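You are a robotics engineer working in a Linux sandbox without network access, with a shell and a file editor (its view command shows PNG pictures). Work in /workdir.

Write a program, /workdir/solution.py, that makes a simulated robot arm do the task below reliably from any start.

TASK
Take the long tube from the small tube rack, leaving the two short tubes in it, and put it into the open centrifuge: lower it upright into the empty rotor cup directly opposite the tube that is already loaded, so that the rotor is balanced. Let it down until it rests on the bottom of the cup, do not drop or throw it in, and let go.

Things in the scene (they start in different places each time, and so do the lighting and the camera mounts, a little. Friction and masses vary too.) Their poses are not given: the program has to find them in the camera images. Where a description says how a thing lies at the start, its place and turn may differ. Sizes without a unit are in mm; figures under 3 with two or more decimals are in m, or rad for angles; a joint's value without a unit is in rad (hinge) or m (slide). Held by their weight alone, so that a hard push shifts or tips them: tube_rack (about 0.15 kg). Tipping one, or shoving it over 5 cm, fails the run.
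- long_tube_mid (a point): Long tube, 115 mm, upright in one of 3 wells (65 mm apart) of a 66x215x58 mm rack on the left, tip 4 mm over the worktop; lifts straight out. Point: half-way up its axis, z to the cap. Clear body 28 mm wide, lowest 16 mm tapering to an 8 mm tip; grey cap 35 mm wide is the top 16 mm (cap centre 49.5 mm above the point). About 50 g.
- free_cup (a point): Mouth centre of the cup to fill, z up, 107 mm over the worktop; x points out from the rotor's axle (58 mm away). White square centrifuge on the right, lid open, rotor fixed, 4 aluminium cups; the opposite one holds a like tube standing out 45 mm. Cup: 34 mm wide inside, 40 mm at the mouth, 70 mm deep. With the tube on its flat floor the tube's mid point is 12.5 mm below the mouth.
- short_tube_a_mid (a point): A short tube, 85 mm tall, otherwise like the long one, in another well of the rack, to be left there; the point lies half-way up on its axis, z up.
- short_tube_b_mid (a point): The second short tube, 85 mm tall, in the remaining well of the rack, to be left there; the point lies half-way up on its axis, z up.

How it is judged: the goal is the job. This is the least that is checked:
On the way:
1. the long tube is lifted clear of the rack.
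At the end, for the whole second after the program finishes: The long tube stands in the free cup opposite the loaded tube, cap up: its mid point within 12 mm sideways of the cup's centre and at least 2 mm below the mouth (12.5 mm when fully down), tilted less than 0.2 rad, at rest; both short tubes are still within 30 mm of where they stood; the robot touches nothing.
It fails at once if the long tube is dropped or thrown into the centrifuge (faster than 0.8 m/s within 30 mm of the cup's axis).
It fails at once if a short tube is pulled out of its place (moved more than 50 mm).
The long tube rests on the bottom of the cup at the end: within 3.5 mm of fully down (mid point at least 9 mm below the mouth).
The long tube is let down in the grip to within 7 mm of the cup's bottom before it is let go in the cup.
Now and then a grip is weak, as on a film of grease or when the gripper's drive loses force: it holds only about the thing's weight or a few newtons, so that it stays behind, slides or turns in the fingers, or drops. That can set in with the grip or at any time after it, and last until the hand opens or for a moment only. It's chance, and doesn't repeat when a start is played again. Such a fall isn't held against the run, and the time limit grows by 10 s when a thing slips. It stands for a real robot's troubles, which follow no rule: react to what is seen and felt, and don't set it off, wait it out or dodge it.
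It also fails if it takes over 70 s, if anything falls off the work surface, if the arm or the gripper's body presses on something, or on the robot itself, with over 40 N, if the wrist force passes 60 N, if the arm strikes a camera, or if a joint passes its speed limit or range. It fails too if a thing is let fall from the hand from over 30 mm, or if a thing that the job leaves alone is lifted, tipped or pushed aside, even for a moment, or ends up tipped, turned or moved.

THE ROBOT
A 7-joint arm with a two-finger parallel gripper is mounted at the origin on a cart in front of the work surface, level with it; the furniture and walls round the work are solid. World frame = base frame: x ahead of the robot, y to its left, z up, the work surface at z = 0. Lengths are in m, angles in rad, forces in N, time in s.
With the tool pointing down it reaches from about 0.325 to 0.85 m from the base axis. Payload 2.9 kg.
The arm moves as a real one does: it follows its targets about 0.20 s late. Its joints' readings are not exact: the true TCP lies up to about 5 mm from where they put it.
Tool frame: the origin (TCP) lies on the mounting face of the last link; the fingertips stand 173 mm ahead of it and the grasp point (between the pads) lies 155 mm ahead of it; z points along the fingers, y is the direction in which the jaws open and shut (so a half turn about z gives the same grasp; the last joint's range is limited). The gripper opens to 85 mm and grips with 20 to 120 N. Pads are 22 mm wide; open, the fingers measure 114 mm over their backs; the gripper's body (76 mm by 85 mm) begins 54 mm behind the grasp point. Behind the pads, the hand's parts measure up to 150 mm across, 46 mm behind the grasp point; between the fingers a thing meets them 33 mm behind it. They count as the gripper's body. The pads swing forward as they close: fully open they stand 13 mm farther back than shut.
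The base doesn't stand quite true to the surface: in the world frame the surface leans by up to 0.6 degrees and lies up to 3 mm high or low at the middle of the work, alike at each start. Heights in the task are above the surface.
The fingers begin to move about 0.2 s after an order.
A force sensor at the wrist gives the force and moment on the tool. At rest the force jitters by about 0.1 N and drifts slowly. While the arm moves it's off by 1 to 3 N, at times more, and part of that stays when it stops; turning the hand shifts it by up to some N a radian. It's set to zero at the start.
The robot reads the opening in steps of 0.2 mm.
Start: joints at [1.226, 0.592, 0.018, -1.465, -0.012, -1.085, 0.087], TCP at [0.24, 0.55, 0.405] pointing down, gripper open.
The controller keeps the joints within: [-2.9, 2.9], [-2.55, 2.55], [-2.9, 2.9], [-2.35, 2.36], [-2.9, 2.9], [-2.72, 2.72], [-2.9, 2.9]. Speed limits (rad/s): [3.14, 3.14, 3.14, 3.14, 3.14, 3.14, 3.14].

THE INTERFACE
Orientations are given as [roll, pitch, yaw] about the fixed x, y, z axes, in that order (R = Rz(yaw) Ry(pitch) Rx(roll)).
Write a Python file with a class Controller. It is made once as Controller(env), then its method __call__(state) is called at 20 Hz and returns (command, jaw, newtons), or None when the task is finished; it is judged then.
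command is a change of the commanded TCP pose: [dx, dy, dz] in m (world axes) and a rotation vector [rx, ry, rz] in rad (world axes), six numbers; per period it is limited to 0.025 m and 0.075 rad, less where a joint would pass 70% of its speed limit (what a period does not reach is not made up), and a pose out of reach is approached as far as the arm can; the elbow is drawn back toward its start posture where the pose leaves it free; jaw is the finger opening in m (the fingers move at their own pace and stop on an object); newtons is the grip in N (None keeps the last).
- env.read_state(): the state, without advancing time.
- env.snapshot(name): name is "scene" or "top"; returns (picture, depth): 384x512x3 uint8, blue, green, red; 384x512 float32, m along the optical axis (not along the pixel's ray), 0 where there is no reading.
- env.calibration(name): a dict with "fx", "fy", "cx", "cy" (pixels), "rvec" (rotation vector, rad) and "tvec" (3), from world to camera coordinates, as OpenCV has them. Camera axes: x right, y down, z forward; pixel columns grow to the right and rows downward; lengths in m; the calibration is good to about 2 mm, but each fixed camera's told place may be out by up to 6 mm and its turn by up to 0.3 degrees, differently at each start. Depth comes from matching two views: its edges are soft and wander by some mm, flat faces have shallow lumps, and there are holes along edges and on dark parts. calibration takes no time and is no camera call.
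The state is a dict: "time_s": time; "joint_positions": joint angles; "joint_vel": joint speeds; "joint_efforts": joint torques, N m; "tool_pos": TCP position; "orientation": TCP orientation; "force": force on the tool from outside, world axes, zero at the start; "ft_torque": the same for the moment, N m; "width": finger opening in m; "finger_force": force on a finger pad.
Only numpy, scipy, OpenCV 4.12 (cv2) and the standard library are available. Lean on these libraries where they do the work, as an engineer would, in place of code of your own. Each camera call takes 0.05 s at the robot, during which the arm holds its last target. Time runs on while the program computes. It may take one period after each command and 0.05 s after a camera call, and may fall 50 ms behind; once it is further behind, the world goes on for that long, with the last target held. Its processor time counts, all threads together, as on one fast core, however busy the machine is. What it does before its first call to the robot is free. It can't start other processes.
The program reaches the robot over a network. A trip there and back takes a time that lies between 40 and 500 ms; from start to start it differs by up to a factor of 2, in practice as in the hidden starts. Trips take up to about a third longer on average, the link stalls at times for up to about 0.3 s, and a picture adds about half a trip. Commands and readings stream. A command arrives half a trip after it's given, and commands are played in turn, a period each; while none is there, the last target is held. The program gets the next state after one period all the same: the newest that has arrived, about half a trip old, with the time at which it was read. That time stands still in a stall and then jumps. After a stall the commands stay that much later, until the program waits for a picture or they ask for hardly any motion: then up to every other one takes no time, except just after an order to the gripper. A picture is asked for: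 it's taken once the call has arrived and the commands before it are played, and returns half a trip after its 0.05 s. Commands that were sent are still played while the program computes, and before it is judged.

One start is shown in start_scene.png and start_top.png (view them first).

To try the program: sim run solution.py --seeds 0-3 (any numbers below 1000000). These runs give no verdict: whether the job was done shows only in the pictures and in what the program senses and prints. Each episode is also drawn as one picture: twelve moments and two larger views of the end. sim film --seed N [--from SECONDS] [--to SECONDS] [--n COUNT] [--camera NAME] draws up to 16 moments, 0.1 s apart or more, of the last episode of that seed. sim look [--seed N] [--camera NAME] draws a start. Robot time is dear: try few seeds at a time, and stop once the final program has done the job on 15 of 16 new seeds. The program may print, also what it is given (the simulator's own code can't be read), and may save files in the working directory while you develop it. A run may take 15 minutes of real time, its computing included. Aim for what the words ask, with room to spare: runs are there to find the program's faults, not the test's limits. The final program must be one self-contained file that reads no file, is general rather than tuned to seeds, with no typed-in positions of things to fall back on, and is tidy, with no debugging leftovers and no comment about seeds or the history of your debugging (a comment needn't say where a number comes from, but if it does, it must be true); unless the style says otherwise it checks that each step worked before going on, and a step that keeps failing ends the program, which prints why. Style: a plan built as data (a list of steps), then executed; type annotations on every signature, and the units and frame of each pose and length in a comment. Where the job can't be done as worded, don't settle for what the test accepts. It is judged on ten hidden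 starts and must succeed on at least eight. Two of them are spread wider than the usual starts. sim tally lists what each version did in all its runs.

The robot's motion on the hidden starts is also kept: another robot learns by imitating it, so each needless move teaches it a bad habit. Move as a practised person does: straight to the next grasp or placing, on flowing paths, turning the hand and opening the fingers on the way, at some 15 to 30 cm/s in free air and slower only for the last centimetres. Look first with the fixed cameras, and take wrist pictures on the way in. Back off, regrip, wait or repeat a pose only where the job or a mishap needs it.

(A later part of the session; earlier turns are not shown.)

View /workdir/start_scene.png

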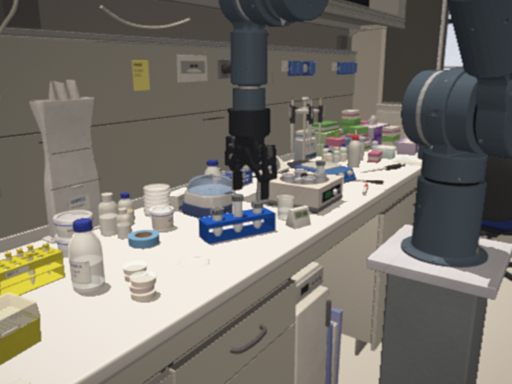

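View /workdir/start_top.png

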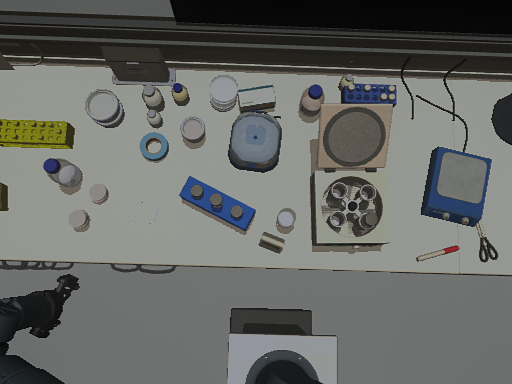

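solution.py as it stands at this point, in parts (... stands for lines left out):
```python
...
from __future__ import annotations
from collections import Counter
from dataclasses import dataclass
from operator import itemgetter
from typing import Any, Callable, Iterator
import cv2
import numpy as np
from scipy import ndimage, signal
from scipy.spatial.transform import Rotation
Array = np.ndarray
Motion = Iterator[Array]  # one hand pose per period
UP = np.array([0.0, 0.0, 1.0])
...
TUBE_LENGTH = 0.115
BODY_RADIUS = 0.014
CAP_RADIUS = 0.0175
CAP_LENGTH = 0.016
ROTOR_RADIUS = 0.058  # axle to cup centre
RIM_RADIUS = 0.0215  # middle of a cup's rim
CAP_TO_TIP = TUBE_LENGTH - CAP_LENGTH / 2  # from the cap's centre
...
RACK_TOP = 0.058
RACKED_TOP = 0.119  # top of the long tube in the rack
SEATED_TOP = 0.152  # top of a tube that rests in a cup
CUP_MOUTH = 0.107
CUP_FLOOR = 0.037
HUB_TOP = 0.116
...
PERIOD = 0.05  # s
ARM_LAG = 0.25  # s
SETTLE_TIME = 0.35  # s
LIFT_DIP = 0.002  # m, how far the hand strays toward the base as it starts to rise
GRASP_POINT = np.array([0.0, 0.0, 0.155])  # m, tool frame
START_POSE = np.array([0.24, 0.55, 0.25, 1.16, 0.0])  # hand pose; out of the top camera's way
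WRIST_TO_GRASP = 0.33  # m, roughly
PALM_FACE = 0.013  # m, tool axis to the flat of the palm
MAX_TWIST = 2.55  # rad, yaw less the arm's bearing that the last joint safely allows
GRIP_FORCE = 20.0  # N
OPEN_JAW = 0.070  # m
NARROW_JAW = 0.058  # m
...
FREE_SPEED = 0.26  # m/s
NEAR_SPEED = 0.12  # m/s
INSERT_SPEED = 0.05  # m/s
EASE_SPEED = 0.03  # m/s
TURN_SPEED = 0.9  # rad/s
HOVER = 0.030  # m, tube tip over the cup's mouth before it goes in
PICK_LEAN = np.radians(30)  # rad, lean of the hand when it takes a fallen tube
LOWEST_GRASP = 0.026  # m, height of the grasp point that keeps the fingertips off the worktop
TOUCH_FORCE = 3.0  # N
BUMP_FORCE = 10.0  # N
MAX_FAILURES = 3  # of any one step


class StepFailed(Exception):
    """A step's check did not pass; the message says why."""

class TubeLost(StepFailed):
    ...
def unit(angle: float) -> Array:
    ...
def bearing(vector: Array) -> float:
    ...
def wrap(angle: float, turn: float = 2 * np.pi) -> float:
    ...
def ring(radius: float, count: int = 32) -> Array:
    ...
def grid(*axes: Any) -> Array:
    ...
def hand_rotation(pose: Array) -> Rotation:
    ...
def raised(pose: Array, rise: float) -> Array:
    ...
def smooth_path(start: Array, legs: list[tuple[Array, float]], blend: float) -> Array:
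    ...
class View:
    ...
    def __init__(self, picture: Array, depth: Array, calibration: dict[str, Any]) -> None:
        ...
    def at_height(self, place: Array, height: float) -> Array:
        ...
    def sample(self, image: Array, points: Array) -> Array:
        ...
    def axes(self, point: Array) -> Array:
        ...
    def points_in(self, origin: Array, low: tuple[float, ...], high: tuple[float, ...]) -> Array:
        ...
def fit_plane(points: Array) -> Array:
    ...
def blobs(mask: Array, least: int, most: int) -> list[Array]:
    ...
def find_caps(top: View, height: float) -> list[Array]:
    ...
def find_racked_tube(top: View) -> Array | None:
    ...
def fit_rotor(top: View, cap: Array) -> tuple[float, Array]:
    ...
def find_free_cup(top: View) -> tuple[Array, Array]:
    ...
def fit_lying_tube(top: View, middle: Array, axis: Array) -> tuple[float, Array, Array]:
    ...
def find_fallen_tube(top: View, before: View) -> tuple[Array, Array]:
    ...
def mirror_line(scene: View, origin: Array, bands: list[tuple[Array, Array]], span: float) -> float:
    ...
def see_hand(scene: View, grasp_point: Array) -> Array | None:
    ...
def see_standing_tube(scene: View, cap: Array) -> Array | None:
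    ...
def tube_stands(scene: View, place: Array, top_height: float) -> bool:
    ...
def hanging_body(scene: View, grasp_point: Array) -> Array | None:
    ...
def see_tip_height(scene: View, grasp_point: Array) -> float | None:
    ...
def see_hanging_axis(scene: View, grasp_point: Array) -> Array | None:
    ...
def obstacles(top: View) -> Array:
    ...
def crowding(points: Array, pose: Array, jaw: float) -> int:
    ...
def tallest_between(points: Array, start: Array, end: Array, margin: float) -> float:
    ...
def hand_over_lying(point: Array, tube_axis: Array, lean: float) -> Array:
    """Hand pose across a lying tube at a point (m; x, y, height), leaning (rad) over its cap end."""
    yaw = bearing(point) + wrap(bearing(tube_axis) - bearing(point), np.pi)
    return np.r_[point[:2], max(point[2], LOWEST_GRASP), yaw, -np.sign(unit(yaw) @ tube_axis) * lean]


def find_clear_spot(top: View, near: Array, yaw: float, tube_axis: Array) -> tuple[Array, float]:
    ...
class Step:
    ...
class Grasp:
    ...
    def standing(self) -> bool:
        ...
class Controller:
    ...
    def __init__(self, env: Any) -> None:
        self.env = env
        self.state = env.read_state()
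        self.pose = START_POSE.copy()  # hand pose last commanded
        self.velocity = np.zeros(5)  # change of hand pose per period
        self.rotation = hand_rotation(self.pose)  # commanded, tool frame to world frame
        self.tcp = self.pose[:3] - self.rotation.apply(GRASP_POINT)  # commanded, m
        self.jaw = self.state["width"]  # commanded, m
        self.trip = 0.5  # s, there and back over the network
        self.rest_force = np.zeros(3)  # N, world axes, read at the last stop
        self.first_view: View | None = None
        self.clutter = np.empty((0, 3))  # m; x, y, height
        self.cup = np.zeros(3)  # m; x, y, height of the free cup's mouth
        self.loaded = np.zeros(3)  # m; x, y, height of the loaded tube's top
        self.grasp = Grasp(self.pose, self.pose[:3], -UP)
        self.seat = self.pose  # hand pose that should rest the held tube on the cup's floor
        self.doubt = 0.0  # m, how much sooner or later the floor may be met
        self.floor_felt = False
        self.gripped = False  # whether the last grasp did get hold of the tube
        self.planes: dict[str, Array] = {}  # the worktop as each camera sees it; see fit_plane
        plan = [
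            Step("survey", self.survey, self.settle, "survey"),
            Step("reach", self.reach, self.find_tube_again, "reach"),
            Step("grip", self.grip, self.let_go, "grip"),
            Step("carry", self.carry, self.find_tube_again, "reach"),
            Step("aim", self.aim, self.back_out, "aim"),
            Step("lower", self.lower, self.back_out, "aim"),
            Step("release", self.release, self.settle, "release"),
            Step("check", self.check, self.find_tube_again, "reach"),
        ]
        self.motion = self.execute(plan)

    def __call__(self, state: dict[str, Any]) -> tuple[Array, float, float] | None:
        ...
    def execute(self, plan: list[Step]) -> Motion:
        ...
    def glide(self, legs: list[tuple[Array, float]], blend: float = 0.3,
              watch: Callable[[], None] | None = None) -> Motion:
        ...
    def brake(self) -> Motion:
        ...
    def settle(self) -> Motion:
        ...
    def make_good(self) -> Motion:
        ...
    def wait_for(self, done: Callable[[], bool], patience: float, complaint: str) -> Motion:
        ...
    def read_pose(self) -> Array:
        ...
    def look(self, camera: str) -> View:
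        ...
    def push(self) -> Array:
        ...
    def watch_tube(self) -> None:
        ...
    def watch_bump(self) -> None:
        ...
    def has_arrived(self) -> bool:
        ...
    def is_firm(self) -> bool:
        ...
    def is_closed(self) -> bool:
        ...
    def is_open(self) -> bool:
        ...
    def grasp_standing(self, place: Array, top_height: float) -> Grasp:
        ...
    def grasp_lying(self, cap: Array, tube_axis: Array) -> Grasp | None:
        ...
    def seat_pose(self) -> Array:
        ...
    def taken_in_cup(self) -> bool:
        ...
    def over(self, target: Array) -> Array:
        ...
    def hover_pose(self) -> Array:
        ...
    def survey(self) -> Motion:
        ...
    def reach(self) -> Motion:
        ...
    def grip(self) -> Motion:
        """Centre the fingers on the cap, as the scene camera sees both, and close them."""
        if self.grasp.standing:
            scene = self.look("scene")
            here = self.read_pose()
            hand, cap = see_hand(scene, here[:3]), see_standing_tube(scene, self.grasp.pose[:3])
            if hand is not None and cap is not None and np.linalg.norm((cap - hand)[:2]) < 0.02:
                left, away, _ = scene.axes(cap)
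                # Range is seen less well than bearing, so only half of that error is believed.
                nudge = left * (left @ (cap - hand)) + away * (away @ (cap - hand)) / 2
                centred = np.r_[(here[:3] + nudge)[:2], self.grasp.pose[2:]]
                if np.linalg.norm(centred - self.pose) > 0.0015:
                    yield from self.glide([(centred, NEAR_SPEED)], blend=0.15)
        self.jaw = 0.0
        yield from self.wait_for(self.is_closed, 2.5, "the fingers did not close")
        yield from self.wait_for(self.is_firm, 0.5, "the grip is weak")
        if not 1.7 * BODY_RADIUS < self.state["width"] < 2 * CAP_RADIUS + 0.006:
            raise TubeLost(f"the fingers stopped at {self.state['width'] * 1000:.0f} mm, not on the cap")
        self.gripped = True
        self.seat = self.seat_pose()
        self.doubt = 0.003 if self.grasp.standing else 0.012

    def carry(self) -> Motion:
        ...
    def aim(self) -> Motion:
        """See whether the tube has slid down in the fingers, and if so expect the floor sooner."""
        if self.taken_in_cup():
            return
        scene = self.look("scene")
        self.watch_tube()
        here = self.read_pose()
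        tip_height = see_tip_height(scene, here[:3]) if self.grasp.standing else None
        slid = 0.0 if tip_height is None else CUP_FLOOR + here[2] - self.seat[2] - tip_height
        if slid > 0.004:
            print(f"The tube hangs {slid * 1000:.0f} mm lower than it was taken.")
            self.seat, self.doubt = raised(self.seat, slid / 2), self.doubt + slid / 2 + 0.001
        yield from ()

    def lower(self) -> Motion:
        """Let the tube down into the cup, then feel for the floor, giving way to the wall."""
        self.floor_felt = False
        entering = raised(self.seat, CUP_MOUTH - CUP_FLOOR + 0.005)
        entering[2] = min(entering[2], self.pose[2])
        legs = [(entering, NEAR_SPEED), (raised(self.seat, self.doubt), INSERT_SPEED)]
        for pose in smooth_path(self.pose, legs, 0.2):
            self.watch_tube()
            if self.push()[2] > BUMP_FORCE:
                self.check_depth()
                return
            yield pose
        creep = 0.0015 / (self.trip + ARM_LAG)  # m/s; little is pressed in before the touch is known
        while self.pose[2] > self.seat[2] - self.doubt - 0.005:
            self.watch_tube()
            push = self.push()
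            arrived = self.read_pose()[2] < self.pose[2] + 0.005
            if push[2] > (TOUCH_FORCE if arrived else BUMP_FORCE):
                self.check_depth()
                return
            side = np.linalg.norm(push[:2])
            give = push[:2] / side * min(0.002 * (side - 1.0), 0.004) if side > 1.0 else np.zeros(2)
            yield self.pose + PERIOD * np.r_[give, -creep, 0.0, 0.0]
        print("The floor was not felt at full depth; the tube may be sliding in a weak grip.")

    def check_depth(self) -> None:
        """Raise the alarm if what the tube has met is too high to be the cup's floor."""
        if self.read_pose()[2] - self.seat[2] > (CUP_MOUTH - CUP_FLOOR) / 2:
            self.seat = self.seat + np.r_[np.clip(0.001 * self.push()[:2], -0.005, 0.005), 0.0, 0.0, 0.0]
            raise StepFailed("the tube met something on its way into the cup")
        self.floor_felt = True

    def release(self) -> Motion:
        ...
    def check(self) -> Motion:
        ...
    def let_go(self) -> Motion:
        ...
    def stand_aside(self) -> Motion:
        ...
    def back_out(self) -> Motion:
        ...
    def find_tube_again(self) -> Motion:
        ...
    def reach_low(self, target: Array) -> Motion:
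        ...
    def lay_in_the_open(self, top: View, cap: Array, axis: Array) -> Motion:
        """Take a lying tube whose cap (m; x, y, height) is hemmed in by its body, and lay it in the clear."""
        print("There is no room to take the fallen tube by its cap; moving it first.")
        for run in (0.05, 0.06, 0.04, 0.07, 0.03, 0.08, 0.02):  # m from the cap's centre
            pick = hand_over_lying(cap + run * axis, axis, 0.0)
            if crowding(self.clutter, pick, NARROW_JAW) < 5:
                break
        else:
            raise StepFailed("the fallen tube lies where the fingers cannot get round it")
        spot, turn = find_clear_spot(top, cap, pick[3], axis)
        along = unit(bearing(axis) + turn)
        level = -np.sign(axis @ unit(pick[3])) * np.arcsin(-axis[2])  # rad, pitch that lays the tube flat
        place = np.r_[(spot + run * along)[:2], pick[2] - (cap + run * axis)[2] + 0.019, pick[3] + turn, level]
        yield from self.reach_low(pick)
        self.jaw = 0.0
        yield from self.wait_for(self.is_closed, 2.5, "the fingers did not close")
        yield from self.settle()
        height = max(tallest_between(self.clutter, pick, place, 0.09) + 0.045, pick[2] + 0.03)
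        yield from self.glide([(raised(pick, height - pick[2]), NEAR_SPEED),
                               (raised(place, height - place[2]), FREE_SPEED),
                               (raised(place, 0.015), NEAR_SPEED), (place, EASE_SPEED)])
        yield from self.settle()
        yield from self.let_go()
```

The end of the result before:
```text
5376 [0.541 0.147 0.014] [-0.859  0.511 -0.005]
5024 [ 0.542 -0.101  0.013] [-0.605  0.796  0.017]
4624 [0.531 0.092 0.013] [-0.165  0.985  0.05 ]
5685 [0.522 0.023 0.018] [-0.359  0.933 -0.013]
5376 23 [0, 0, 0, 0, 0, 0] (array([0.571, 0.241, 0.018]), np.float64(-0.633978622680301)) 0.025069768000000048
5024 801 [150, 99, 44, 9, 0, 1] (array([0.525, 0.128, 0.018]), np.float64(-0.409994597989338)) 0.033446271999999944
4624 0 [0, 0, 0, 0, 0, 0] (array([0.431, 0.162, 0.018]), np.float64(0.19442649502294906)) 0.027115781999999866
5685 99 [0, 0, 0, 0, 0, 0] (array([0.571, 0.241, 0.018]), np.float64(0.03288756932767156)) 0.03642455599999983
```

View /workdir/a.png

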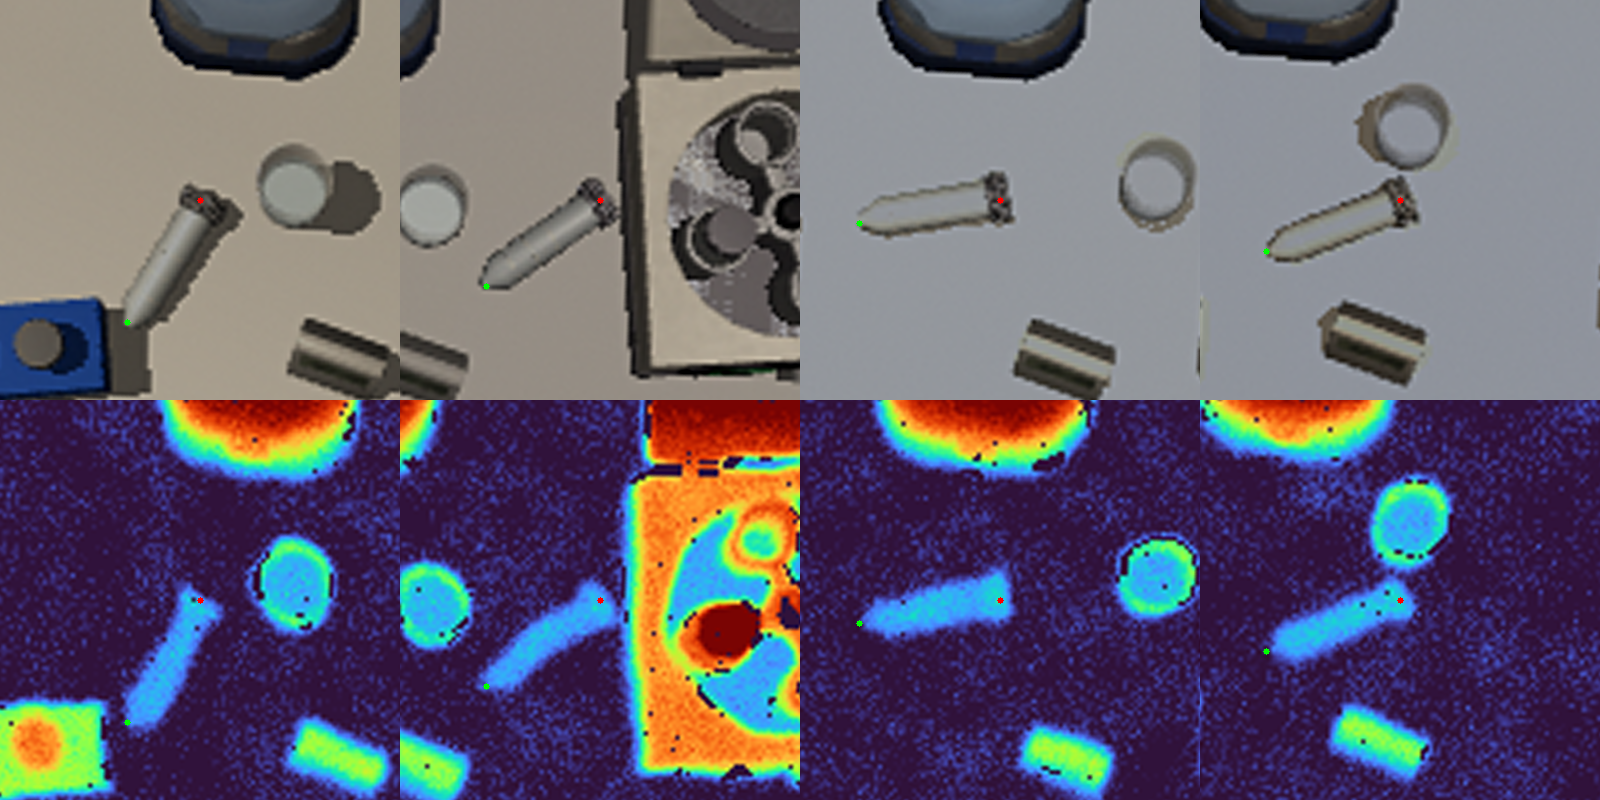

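```bash
cd /workdir; sed -i 's/level = -np.sign(axis @ unit(pick\[3\])) \* np.arcsin(-axis\[2\])/level = np.sign(axis @ unit(pick[3])) * np.arcsin(axis[2])/' solution.py; cat solution.py devtail.py droptail.py > drop.py; sim run drop.py --seeds 2-5
```

```text
seed 2: ran (44.66 s, 0.29 s of it while the program computed)
  peaks (forces smoothed over 0.04 s; joint_speed as a share of its limit): {'wrist_N': 34.2, 'joint_speed': 0.37}
  printed:
    7.0 s: 'carry' failed: the tube slipped out of the fingers
    There is no room to take the fallen tube by its cap; moving it first.
    42.9 s: the long tube stands in the cup opposite the loaded one.
    log 5376
seed 3: ran (52.98 s, 0.4 s of it while the program computed)
  peaks (forces smoothed over 0.04 s; joint_speed as a share of its limit): {'wrist_N': 25.15, 'joint_speed': 0.69}
  printed:
    8.5 s: 'carry' failed: the tube slipped out of the fingers
    There is no room to take the fallen tube by its cap; moving it first.
    50.8 s: the long tube stands in the cup opposite the loaded one.
    log 5024
seed 4: ran (33.32 s, 0.29 s of it while the program computed)
  peaks (forces smoothed over 0.04 s; joint_speed as a share of its limit): {'wrist_N': 9.53, 'joint_speed': 0.43}
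  printed:
    8.1 s: 'carry' failed: the tube slipped out of the fingers
    31.2 s: the long tube stands in the cup opposite the loaded one.
    log 4624
seed 5: ran (52.23 s, 0.34 s of it while the program computed)
  peaks (forces smoothed over 0.04 s; joint_speed as a share of its limit): {'wrist_N': 8.18, 'joint_speed': 0.45}
  printed:
    7.5 s: 'carry' failed: the tube slipped out of the fingers
    There is no room to take the fallen tube by its cap; moving it first.
    50.3 s: the long tube stands in the cup opposite the loaded one.
    log 5685
seed 2 drawn, picture: /workdir/pics/film_24_2.png
seed 3 drawn, picture: /workdir/pics/film_24_3.png
seed 4 drawn, picture: /workdir/pics/film_24_4.png
seed 5 drawn, picture: /workdir/pics/film_24_5.png
4 run
```

View /workdir/pics/film_24_3.png

```bash
cd /workdir; cat > an8.py <<'E'
from solution import *
import pickle,sys
np.set_printoptions(precision=1,suppress=True,linewidth=220)
for f in sys.argv[1:]:
    d=pickle.load(open(f'logs/r{f}.pkl','rb'));L=d['log'];print(f,{k:round(v[0],1) for k,v in d['extra'].items()},'seat',d['seat']*1e3, 'jmin/max',np.min([l[1]['joint_positions'] for l in L],0),np.max([l[1]['joint_positions'] for l in L],0))
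    f0=[p for p in d['pics'] if p[0]=='aim'][-1][4]['force']
    for l in [l for l in L if l[0] in('lower','release')][::8]:
        st=l[1];g=st['tool_pos']+Rotation.from_euler('xyz',st['orientation']).apply(GRASP_POINT);print('  ',l[0],st['time_s'].__round__(1),(g-d['seat'][:3])*1e3,st['force']-f0,round(st['width']*1e3,1))
    F=np.array([l[1]['force'] for l in L]);dF=np.linalg.norm(F[10:]-F[:-10],axis=1);print('  jumps',[(L[i+10][0],round(L[i+10][1]['time_s'],1),round(dF[i])) for i in np.flatnonzero(dF>8)[::3]])
E
python3 an8.py 5376 5024 4624 5685
```

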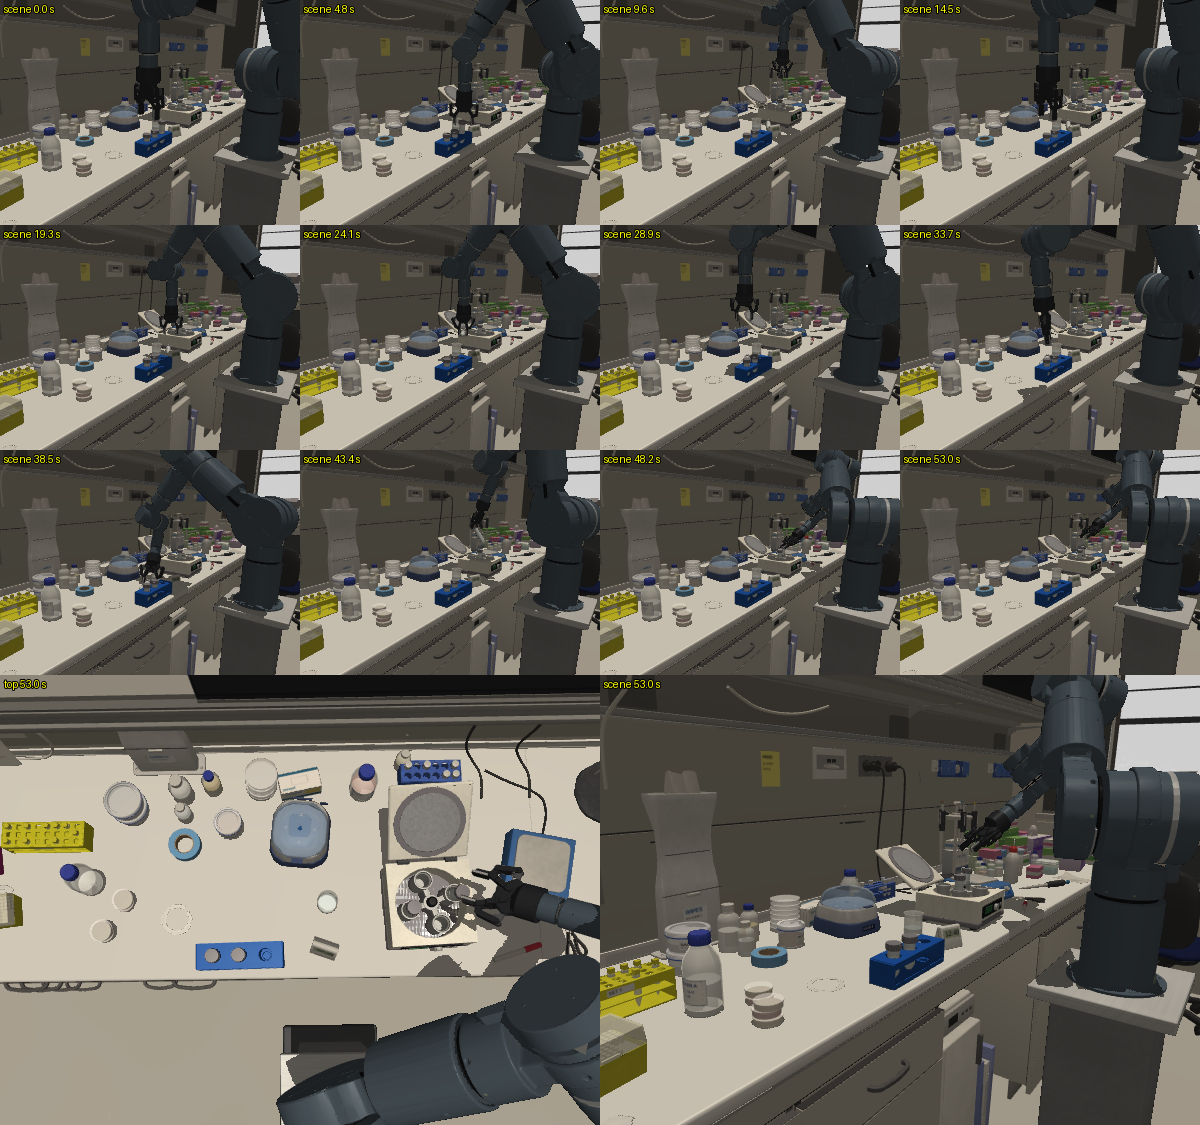

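```text
5376 {'survey': 0.0, 'reach': 26.9, 'grip': 32.6, 'carry': 33.4, 'aim': 37.8, 'lower': 38.5, 'release': 40.6, 'check': 42.4} seat [  451.4   -92.5   142.5 -1786.2  -961.8] jmin/max [ 0.   0.3 -0.5 -1.9 -0.5 -1.2 -2.2] [ 1.3  1.   0.3 -1.3  0.5 -0.5  2.6]
   lower 37.8 [  2.1   2.8 100.8] [ 0.5 -0.2  0.5] 34.0
   lower 38.9 [-0.2 -0.4 99.5] [ 0.1 -0.2  0.6] 34.0
   lower 39.3 [-0.8 -0.4 78.5] [-0.7  0.5 -0.3] 34.0
   lower 39.7 [-0.7 -0.6 54.8] [-3.8 -0.5  4. ] 34.0
   lower 40.1 [-0.2 -0.3 34.1] [-6.2 -0.8  2.1] 34.0
   lower 40.5 [-0.4 -0.5 16.1] [-5.9 -0.5  1.4] 34.0
   release 40.9 [-0.7 -1.2 12.4] [-4.4  0.3  9.3] 34.0
   release 41.3 [0.6 0.7 9.4] [ 0.2 -0.2  1.4] 57.8
   release 41.7 [-0.7 -0.4  9. ] [ 0.1 -0.2  0.9] 58.0
   release 42.1 [-2.7 -1.7 46. ] [-2.1  1.   1. ] 58.0
  jumps [('grip', 33.4, 14), ('carry', 33.5, 21), ('carry', 33.7, 28), ('carry', 33.8, 28), ('carry', 34.0, 9), ('carry', 34.4, 26), ('carry', 34.5, 29), ('carry', 34.7, 29), ('carry', 34.8, 17), ('release', 41.0, 9), ('release', 41.3, 8), ('release', 41.4, 10), ('release', 41.6, 11)]
5024 {'survey': 0.0, 'reach': 32.1, 'grip': 38.2, 'carry': 39.0, 'aim': 45.2, 'lower': 45.9, 'release': 48.1, 'check': 50.1} seat [ 538.4 -289.8  144.6 1090.5 -987.1] jmin/max [-1.2  0.2 -0.4 -2.  -0.2 -1.4 -2.5] [ 1.2  0.9  0.5 -1.3  0.7 -0.5  1.7]
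   lower 45.2 [ -0.7   2.8 102.3] [ 0.1 -0.5 -0.5] 34.1
   lower 46.2 [ 0.7  0.9 99.4] [-0.4  0.3 -0.3] 34.1
   lower 46.6 [ 1.6 -0.2 95.2] [-1.  -0.2  0.6] 34.1
   lower 47.0 [ 2.  -0.2 65.3] [1.7 0.7 0.7] 34.1
   lower 47.4 [ 1.1  0.3 45.6] [1.5 2.1 0.4] 34.1
   lower 47.9 [ 0.6  0.4 24.2] [2.2 1.9 1.1] 34.1
   release 48.2 [ 1.6  1.3 12.4] [7.  3.6 4.7] 34.1
   release 48.7 [ 1.9  1.3 11.9] [ 5.4  3.9 12.8] 34.1
   release 49.1 [0.4 0.8 9.1] [-0.4 -0.4  0.3] 58.0
   release 49.4 [ 2.2  2.5 10. ] [ 0.1 -0.1  0.8] 58.0
   release 49.9 [ 2.7  3.6 30.7] [-0.7 -1.  -0.8] 58.0
  jumps [('grip', 39.0, 10), ('carry', 39.1, 18), ('carry', 39.3, 24), ('carry', 39.4, 20), ('carry', 39.9, 11), ('carry', 40.0, 22), ('carry', 40.2, 22), ('carry', 40.3, 17), ('lower', 46.8, 9), ('release', 48.5, 8), ('release', 48.7, 9), ('release', 48.9, 11), ('release', 49.0, 12), ('release', 49.2, 14)]
4624 {'survey': 0.0, 'reach': 13.5, 'grip': 18.8, 'carry': 19.6, 'aim': 24.0, 'lower': 24.5, 'release': 28.7, 'check': 30.6} seat [ 532.1 -115.2  142.5 1334.1 1096.7] jmin/max [-0.2  0.4 -0.4 -2.  -0.6 -1.3 -2.3] [ 1.3  1.2  0.3 -1.3  0.5 -0.6  0.1]
   lower 24.0 [  0.8   1.2 101.8] [ 0.2 -0.8 -0.6] 34.7
   lower 25.0 [  0.6  -0.1 100.5] [ 0.2 -0.1 -0.3] 34.7
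   lower 25.4 [-0.2  1.5 89.6] [ 0.7 -0.1 -0.3] 34.7
   lower 25.7 [ 0.3  0.  63.4] [ 0.7 -0.6 -0. ] 34.7
   lower 26.1 [-0.5 -0.5 42.1] [-3.1  1.4  1.4] 34.6
   lower 26.5 [-0.9 -0.7 23.6] [-3.6  0.7  0.8] 34.6
   lower 26.9 [-1.6 -1.  12. ] [-1.5  0.6  0.4] 34.6
   lower 27.3 [-0.9 -0.2 11.2] [-3.   0.7  0.9] 34.6
   lower 27.8 [-1.   0.1  9.6] [-3.5 -0.   1.4] 34.6
   lower 28.1 [-1.   0.2  8.9] [-3.5  0.2  1.7] 34.6
   lower 28.6 [-2.9 -0.2  8. ] [ 6.1 -5.7  2.1] 34.6
   release 28.9 [-3.2 -0.3  8. ] [ 6.7 -5.8  3.8] 34.6
   release 29.3 [-3.4 -0.2  7.6] [ 1.  -2.2  1.8] 38.2
   release 29.8 [-3.8  0.8  6.4] [ 0.1 -0.6  0.3] 58.0
   release 30.1 [-3.7  1.   6.6] [-0.1 -0.1 -0.3] 58.0
   release 30.6 [-3.3 -0.9 66.1] [ 0.5 -0.2  1.5] 58.0
  jumps [('lower', 28.4, 8), ('lower', 28.6, 12), ('release', 28.8, 10), ('release', 29.5, 9), ('release', 29.6, 8)]
5685 {'survey': 0.0, 'reach': 28.6, 'grip': 33.6, 'carry': 34.4, 'aim': 41.8, 'lower': 42.5, 'release': 48.0, 'check': 49.8} seat [  455.2  -281.8   143.4 -2114.6   952.5] jmin/max [-1.2  0.3 -0.4 -2.  -0.2 -1.7 -2.3] [ 1.3  0.9  0.5 -1.2  0.8 -0.5  1.7]
   lower 41.8 [  2.3   1.4 102.9] [ 0.2 -0.1  0.4] 34.1
   lower 42.9 [ 0.2 -0.1 99.6] [0.1 0.1 0.2] 34.1
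   lower 43.3 [ 1.2 -2.  87.2] [ 0.4 -1.4  1.4] 34.1
   lower 43.7 [ 0.7 -0.3 58.7] [3.1 0.3 0.7] 34.1
   lower 44.1 [ 0.6 -0.6 39. ] [ 4.3 -1.1  1.4] 34.1
   lower 44.5 [ 0.6 -0.4 19.2] [ 5.5 -0.4  1.9] 34.1
   lower 44.9 [ 0.7 -0.3 11.3] [ 5.1 -0.3  1.9] 34.1
   lower 45.3 [ 1.5 -0.   9.8] [3.1 0.4 0.9] 34.1
   lower 45.7 [ 2.9 -0.2  8.7] [ 0.4 -0.  -0. ] 34.1
   lower 46.1 [4.5 0.2 7.8] [-0.   0.2  0.3] 34.1
   lower 46.5 [ 4.8 -0.3  8. ] [-0.  -0.2  0.4] 34.1
   lower 46.9 [ 4.9 -0.4  7.5] [ 0.3 -0.3 -0.2] 34.1
   lower 47.3 [ 4.9 -0.4  6.8] [0.3 0.1 0.3] 34.1
   lower 47.7 [ 5.  -0.5  6.2] [0.2 0.2 0.5] 34.1
   release 48.1 [ 5.1 -0.4  6. ] [-0.2  0.3  5.3] 34.1
   release 48.5 [ 5.2 -0.7  5.4] [-0.5 -1.  -0.5] 36.7
   release 48.9 [ 4.9 -0.6  4.9] [-0.1 -0.1  0.7] 58.0
   release 49.3 [ 4.8 -0.4  6.9] [-0.   0.5 -0.4] 58.0
   release 49.7 [ 3.7  0.4 64.6] [0.7 0.8 2.3] 58.0
  jumps [('release', 48.9, 8)]
```

```bash
cd /workdir; python3 - <<'E'
s=open('solution.py').read()
def rep(a,b):
    global s
    assert s.count(a)==1,(s.count(a),a)
    s=s.replace(a,b)
def between(a,b,new):
    global s
    i=s.index(a);j=s.index(b,i) if b else len(s);s=s[:i]+new+s[j:]
rep('''    return np.r_[point[:2], max(point[2], LOWEST_GRASP), yaw,''','''    lowest = LOWEST_GRASP + 0.007 * np.sin(lean)  # m; a leaning pad's corner hangs lower
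    return np.r_[point[:2], max(point[2], lowest), yaw,''')
rep("self.doubt = 0.0  # m, how much sooner or later the floor may be met","self.doubt = 0.0  # m, how far above the seat pose the floor may already be met")
rep("else 0.012\n","else 0.015\n")
rep("self.seat, self.doubt = raised(self.seat, slid / 2), self.doubt + slid / 2 + 0.001","self.doubt = slid + 0.005")
between('    def lower(','    def check_depth','''    def lower(self) -> Motion:
        """Let the tube down into the cup, then feel for the floor, giving way to the wall."""
        self.floor_felt = False
        entering = raised(self.seat, min(CUP_MOUTH - CUP_FLOOR + 0.005, self.pose[2] - self.seat[2]))
        legs = [(entering, NEAR_SPEED), (raised(self.seat, self.doubt), INSERT_SPEED)]
        for pose in smooth_path(self.pose, legs, 0.2):
            self.watch_tube()
            if self.push()[2] > BUMP_FORCE:
                self.check_depth()
                return
            yield pose
        creep = 0.0015 / (self.trip + ARM_LAG)  # m/s; little is pressed in before the touch is known
        while self.pose[2] > self.seat[2] - 0.008:
            self.watch_tube()
            push = self.push()
            side = np.linalg.norm(push[:2])
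            creeping = self.read_pose()[2] < self.pose[2] + 0.005
            if push[2] > (TOUCH_FORCE + WALL_FRICTION * side if creeping else BUMP_FORCE):
                self.check_depth()
                return
            give = push[:2] * np.clip(0.002 * (side - 1.5), 0.0, 0.003) / max(side, 1.0)  # m/s
            aside = np.clip(self.pose[:2] + PERIOD * give - self.seat[:2], -0.005, 0.005)
            yield np.r_[self.seat[:2] + aside, self.pose[2] - PERIOD * creep, self.pose[3:]]
        print("The floor was not felt at full depth; the tube may be sliding in a weak grip.")

''')
rep("TOUCH_FORCE = 3.0  # N\n","TOUCH_FORCE = 2.5  # N\nWALL_FRICTION = 0.4  # share of a sideways force that may show as an upward one\n")
open('solution.py','w').write(s)
E
mkdir -p looks; cat > look1.py <<'E'
import pickle,os
class Controller:
    def __init__(s,env):
        c=env.calibration('top');pickle.dump((env.snapshot('top'),c),open(f"looks/l{int(c['tvec'][0]*1e6)}.pkl",'wb'))
    def __call__(s,st): return None
E
sim run look1.py --seeds 100-123 | tail -1
cat > an9.py <<'E'
from solution import *
import pickle,glob
np.set_printoptions(precision=3,suppress=True,linewidth=220)
ims=[]
for f in sorted(glob.glob('looks/*.pkl')):
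    p,c=pickle.load(open(f,'rb'));v=View(*p,c);t=find_racked_tube(v)
    sh=[]
    for cap in find_caps(v,RACKED_TOP):
        b,_,r=v.sample(v.colour,v.at_height(cap,RACK_TOP)+ring(.028)).T;sh.append(np.mean(b>1.5*r+5))
    R=[(*fit_rotor(v,k),k) for k in find_caps(v,SEATED_TOP)];r=max(R,key=lambda r:r[0])
    n=[int((np.linalg.norm(v.points[...,:2]-q[:2],axis=-1)<.025)[v.height>h-.014].sum()) for q,h in((t,RACKED_TOP),(r[2],SEATED_TOP))]
    o=obstacles(v);pose=np.r_[t[:2],.111,bearing(np.array([-.21,1.2])-t[:2]),0]
    print(t[:2],np.array(sh),r[1][:2],np.array([x[0] for x in R]),round(np.linalg.norm((r[1]-r[2])[:2])*1e3,1),n,'crowd',crowding(o,pose,OPEN_JAW),round(tallest_between(o,START_POSE,t,.07),3),int(v.grey.mean()))
    im=p[0].copy()
    for q,col in((t,(0,0,255)),(r[1],(0,255,0))):
        l=(q-v.eye)@v.rotation.T;cv2.circle(im,tuple((l[:2]/l[2]*v.focal+v.centre).round().astype(int).tolist()),2,col,-1)
    ims.append(im[90:280,110:440])
cv2.imwrite('a.png',np.vstack([np.hstack(ims[i:i+4]) for i in range(0,24,4)]))
E
python3 an9.py
```

View /workdir/a.png

```text
24 run
[0.466 0.157] [0. 1.] [ 0.655 -0.178] [0.454] 115.5 [108, 90] crowd 0 0.121 99
[0.526 0.041] [0.219 1.   ] [ 0.597 -0.173] [0.433] 116.0 [91, 106] crowd 0 0.121 99
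[0.475 0.27 ] [0.188 0.875] [ 0.424 -0.185] [0.435] 115.8 [92, 124] crowd 0 0.12 95
[0.448 0.3  ] [0.    0.844] [ 0.556 -0.229] [0.492] 115.8 [97, 98] crowd 0 0.121 87
[0.51  0.388] [0.781] [ 0.493 -0.184] [0.394] 116.1 [115, 123] crowd 0 0.123 105
[0.546 0.138] [0.938] [ 0.473 -0.1  ] [0.438] 116.2 [103, 121] crowd 0 0.122 99
[0.49  0.273] [0.156 0.875] [ 0.548 -0.155] [0.508] 116.3 [92, 100] crowd 3 0.121 86
[0.468 0.444] [0.    0.781] [ 0.551 -0.209] [0.459] 116.8 [97, 129] crowd 0 0.121 101
[0.58  0.345] [0.188 0.812] [ 0.67  -0.233] [0.076] 118.9 [78, 97] crowd 0 0.12 101
[0.546 0.381] [0.188 0.75 ] [ 0.634 -0.265] [0.457] 115.2 [99, 105] crowd 0 0.121 98
[0.46  0.327] [0.    0.844] [ 0.541 -0.279] [0.441] 115.3 [95, 104] crowd 0 0.121 102
[0.629 0.289] [0.781] [ 0.534 -0.208] [0.345] 115.7 [101, 97] crowd 0 0.121 102
[0.473 0.155] [0.219 1.   ] [ 0.5   -0.217] [0.432] 116.1 [81, 95] crowd 0 0.121 104
[0.556 0.121] [0.844] [ 0.434 -0.171] [0.36] 116.2 [91, 102] crowd 0 0.12 92
[0.534 0.197] [0.188 0.906] [ 0.447 -0.239] [0.496] 116.2 [78, 95] crowd 0 0.117 102
[0.504 0.171] [1.] [ 0.501 -0.26 ] [0.443] 115.9 [93, 107] crowd 0 0.122 85
[0.537 0.386] [0.219 0.781] [ 0.544 -0.304] [0.511] 116.1 [97, 92] crowd 0 0.122 83
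[0.528 0.137] [0.156 1.   ] [ 0.513 -0.176] [0.345] 115.5 [81, 108] crowd 0 0.118 92
[0.434 0.22 ] [0.219 1.   ] [ 0.512 -0.105] [0.403] 113.8 [95, 123] crowd 0 0.12 95
[0.566 0.171] [0.    0.875] [ 0.546 -0.254] [0.447] 115.9 [85, 98] crowd 0 0.121 98
[0.538 0.032] [0.938] [ 0.573 -0.276] [0.422] 116.2 [97, 107] crowd 0 0.119 94
[0.512 0.188] [0.875] [ 0.499 -0.247] [0.414] 115.1 [94, 101] crowd 0 0.121 87
[0.451 0.275] [0.    0.938] [ 0.499 -0.306] [0.456] 116.7 [104, 100] crowd 0 0.121 86
[0.524 0.195] [0.188 0.875] [ 0.451 -0.137] [0.434] 115.9 [94, 122] crowd 0 0.121 102
```

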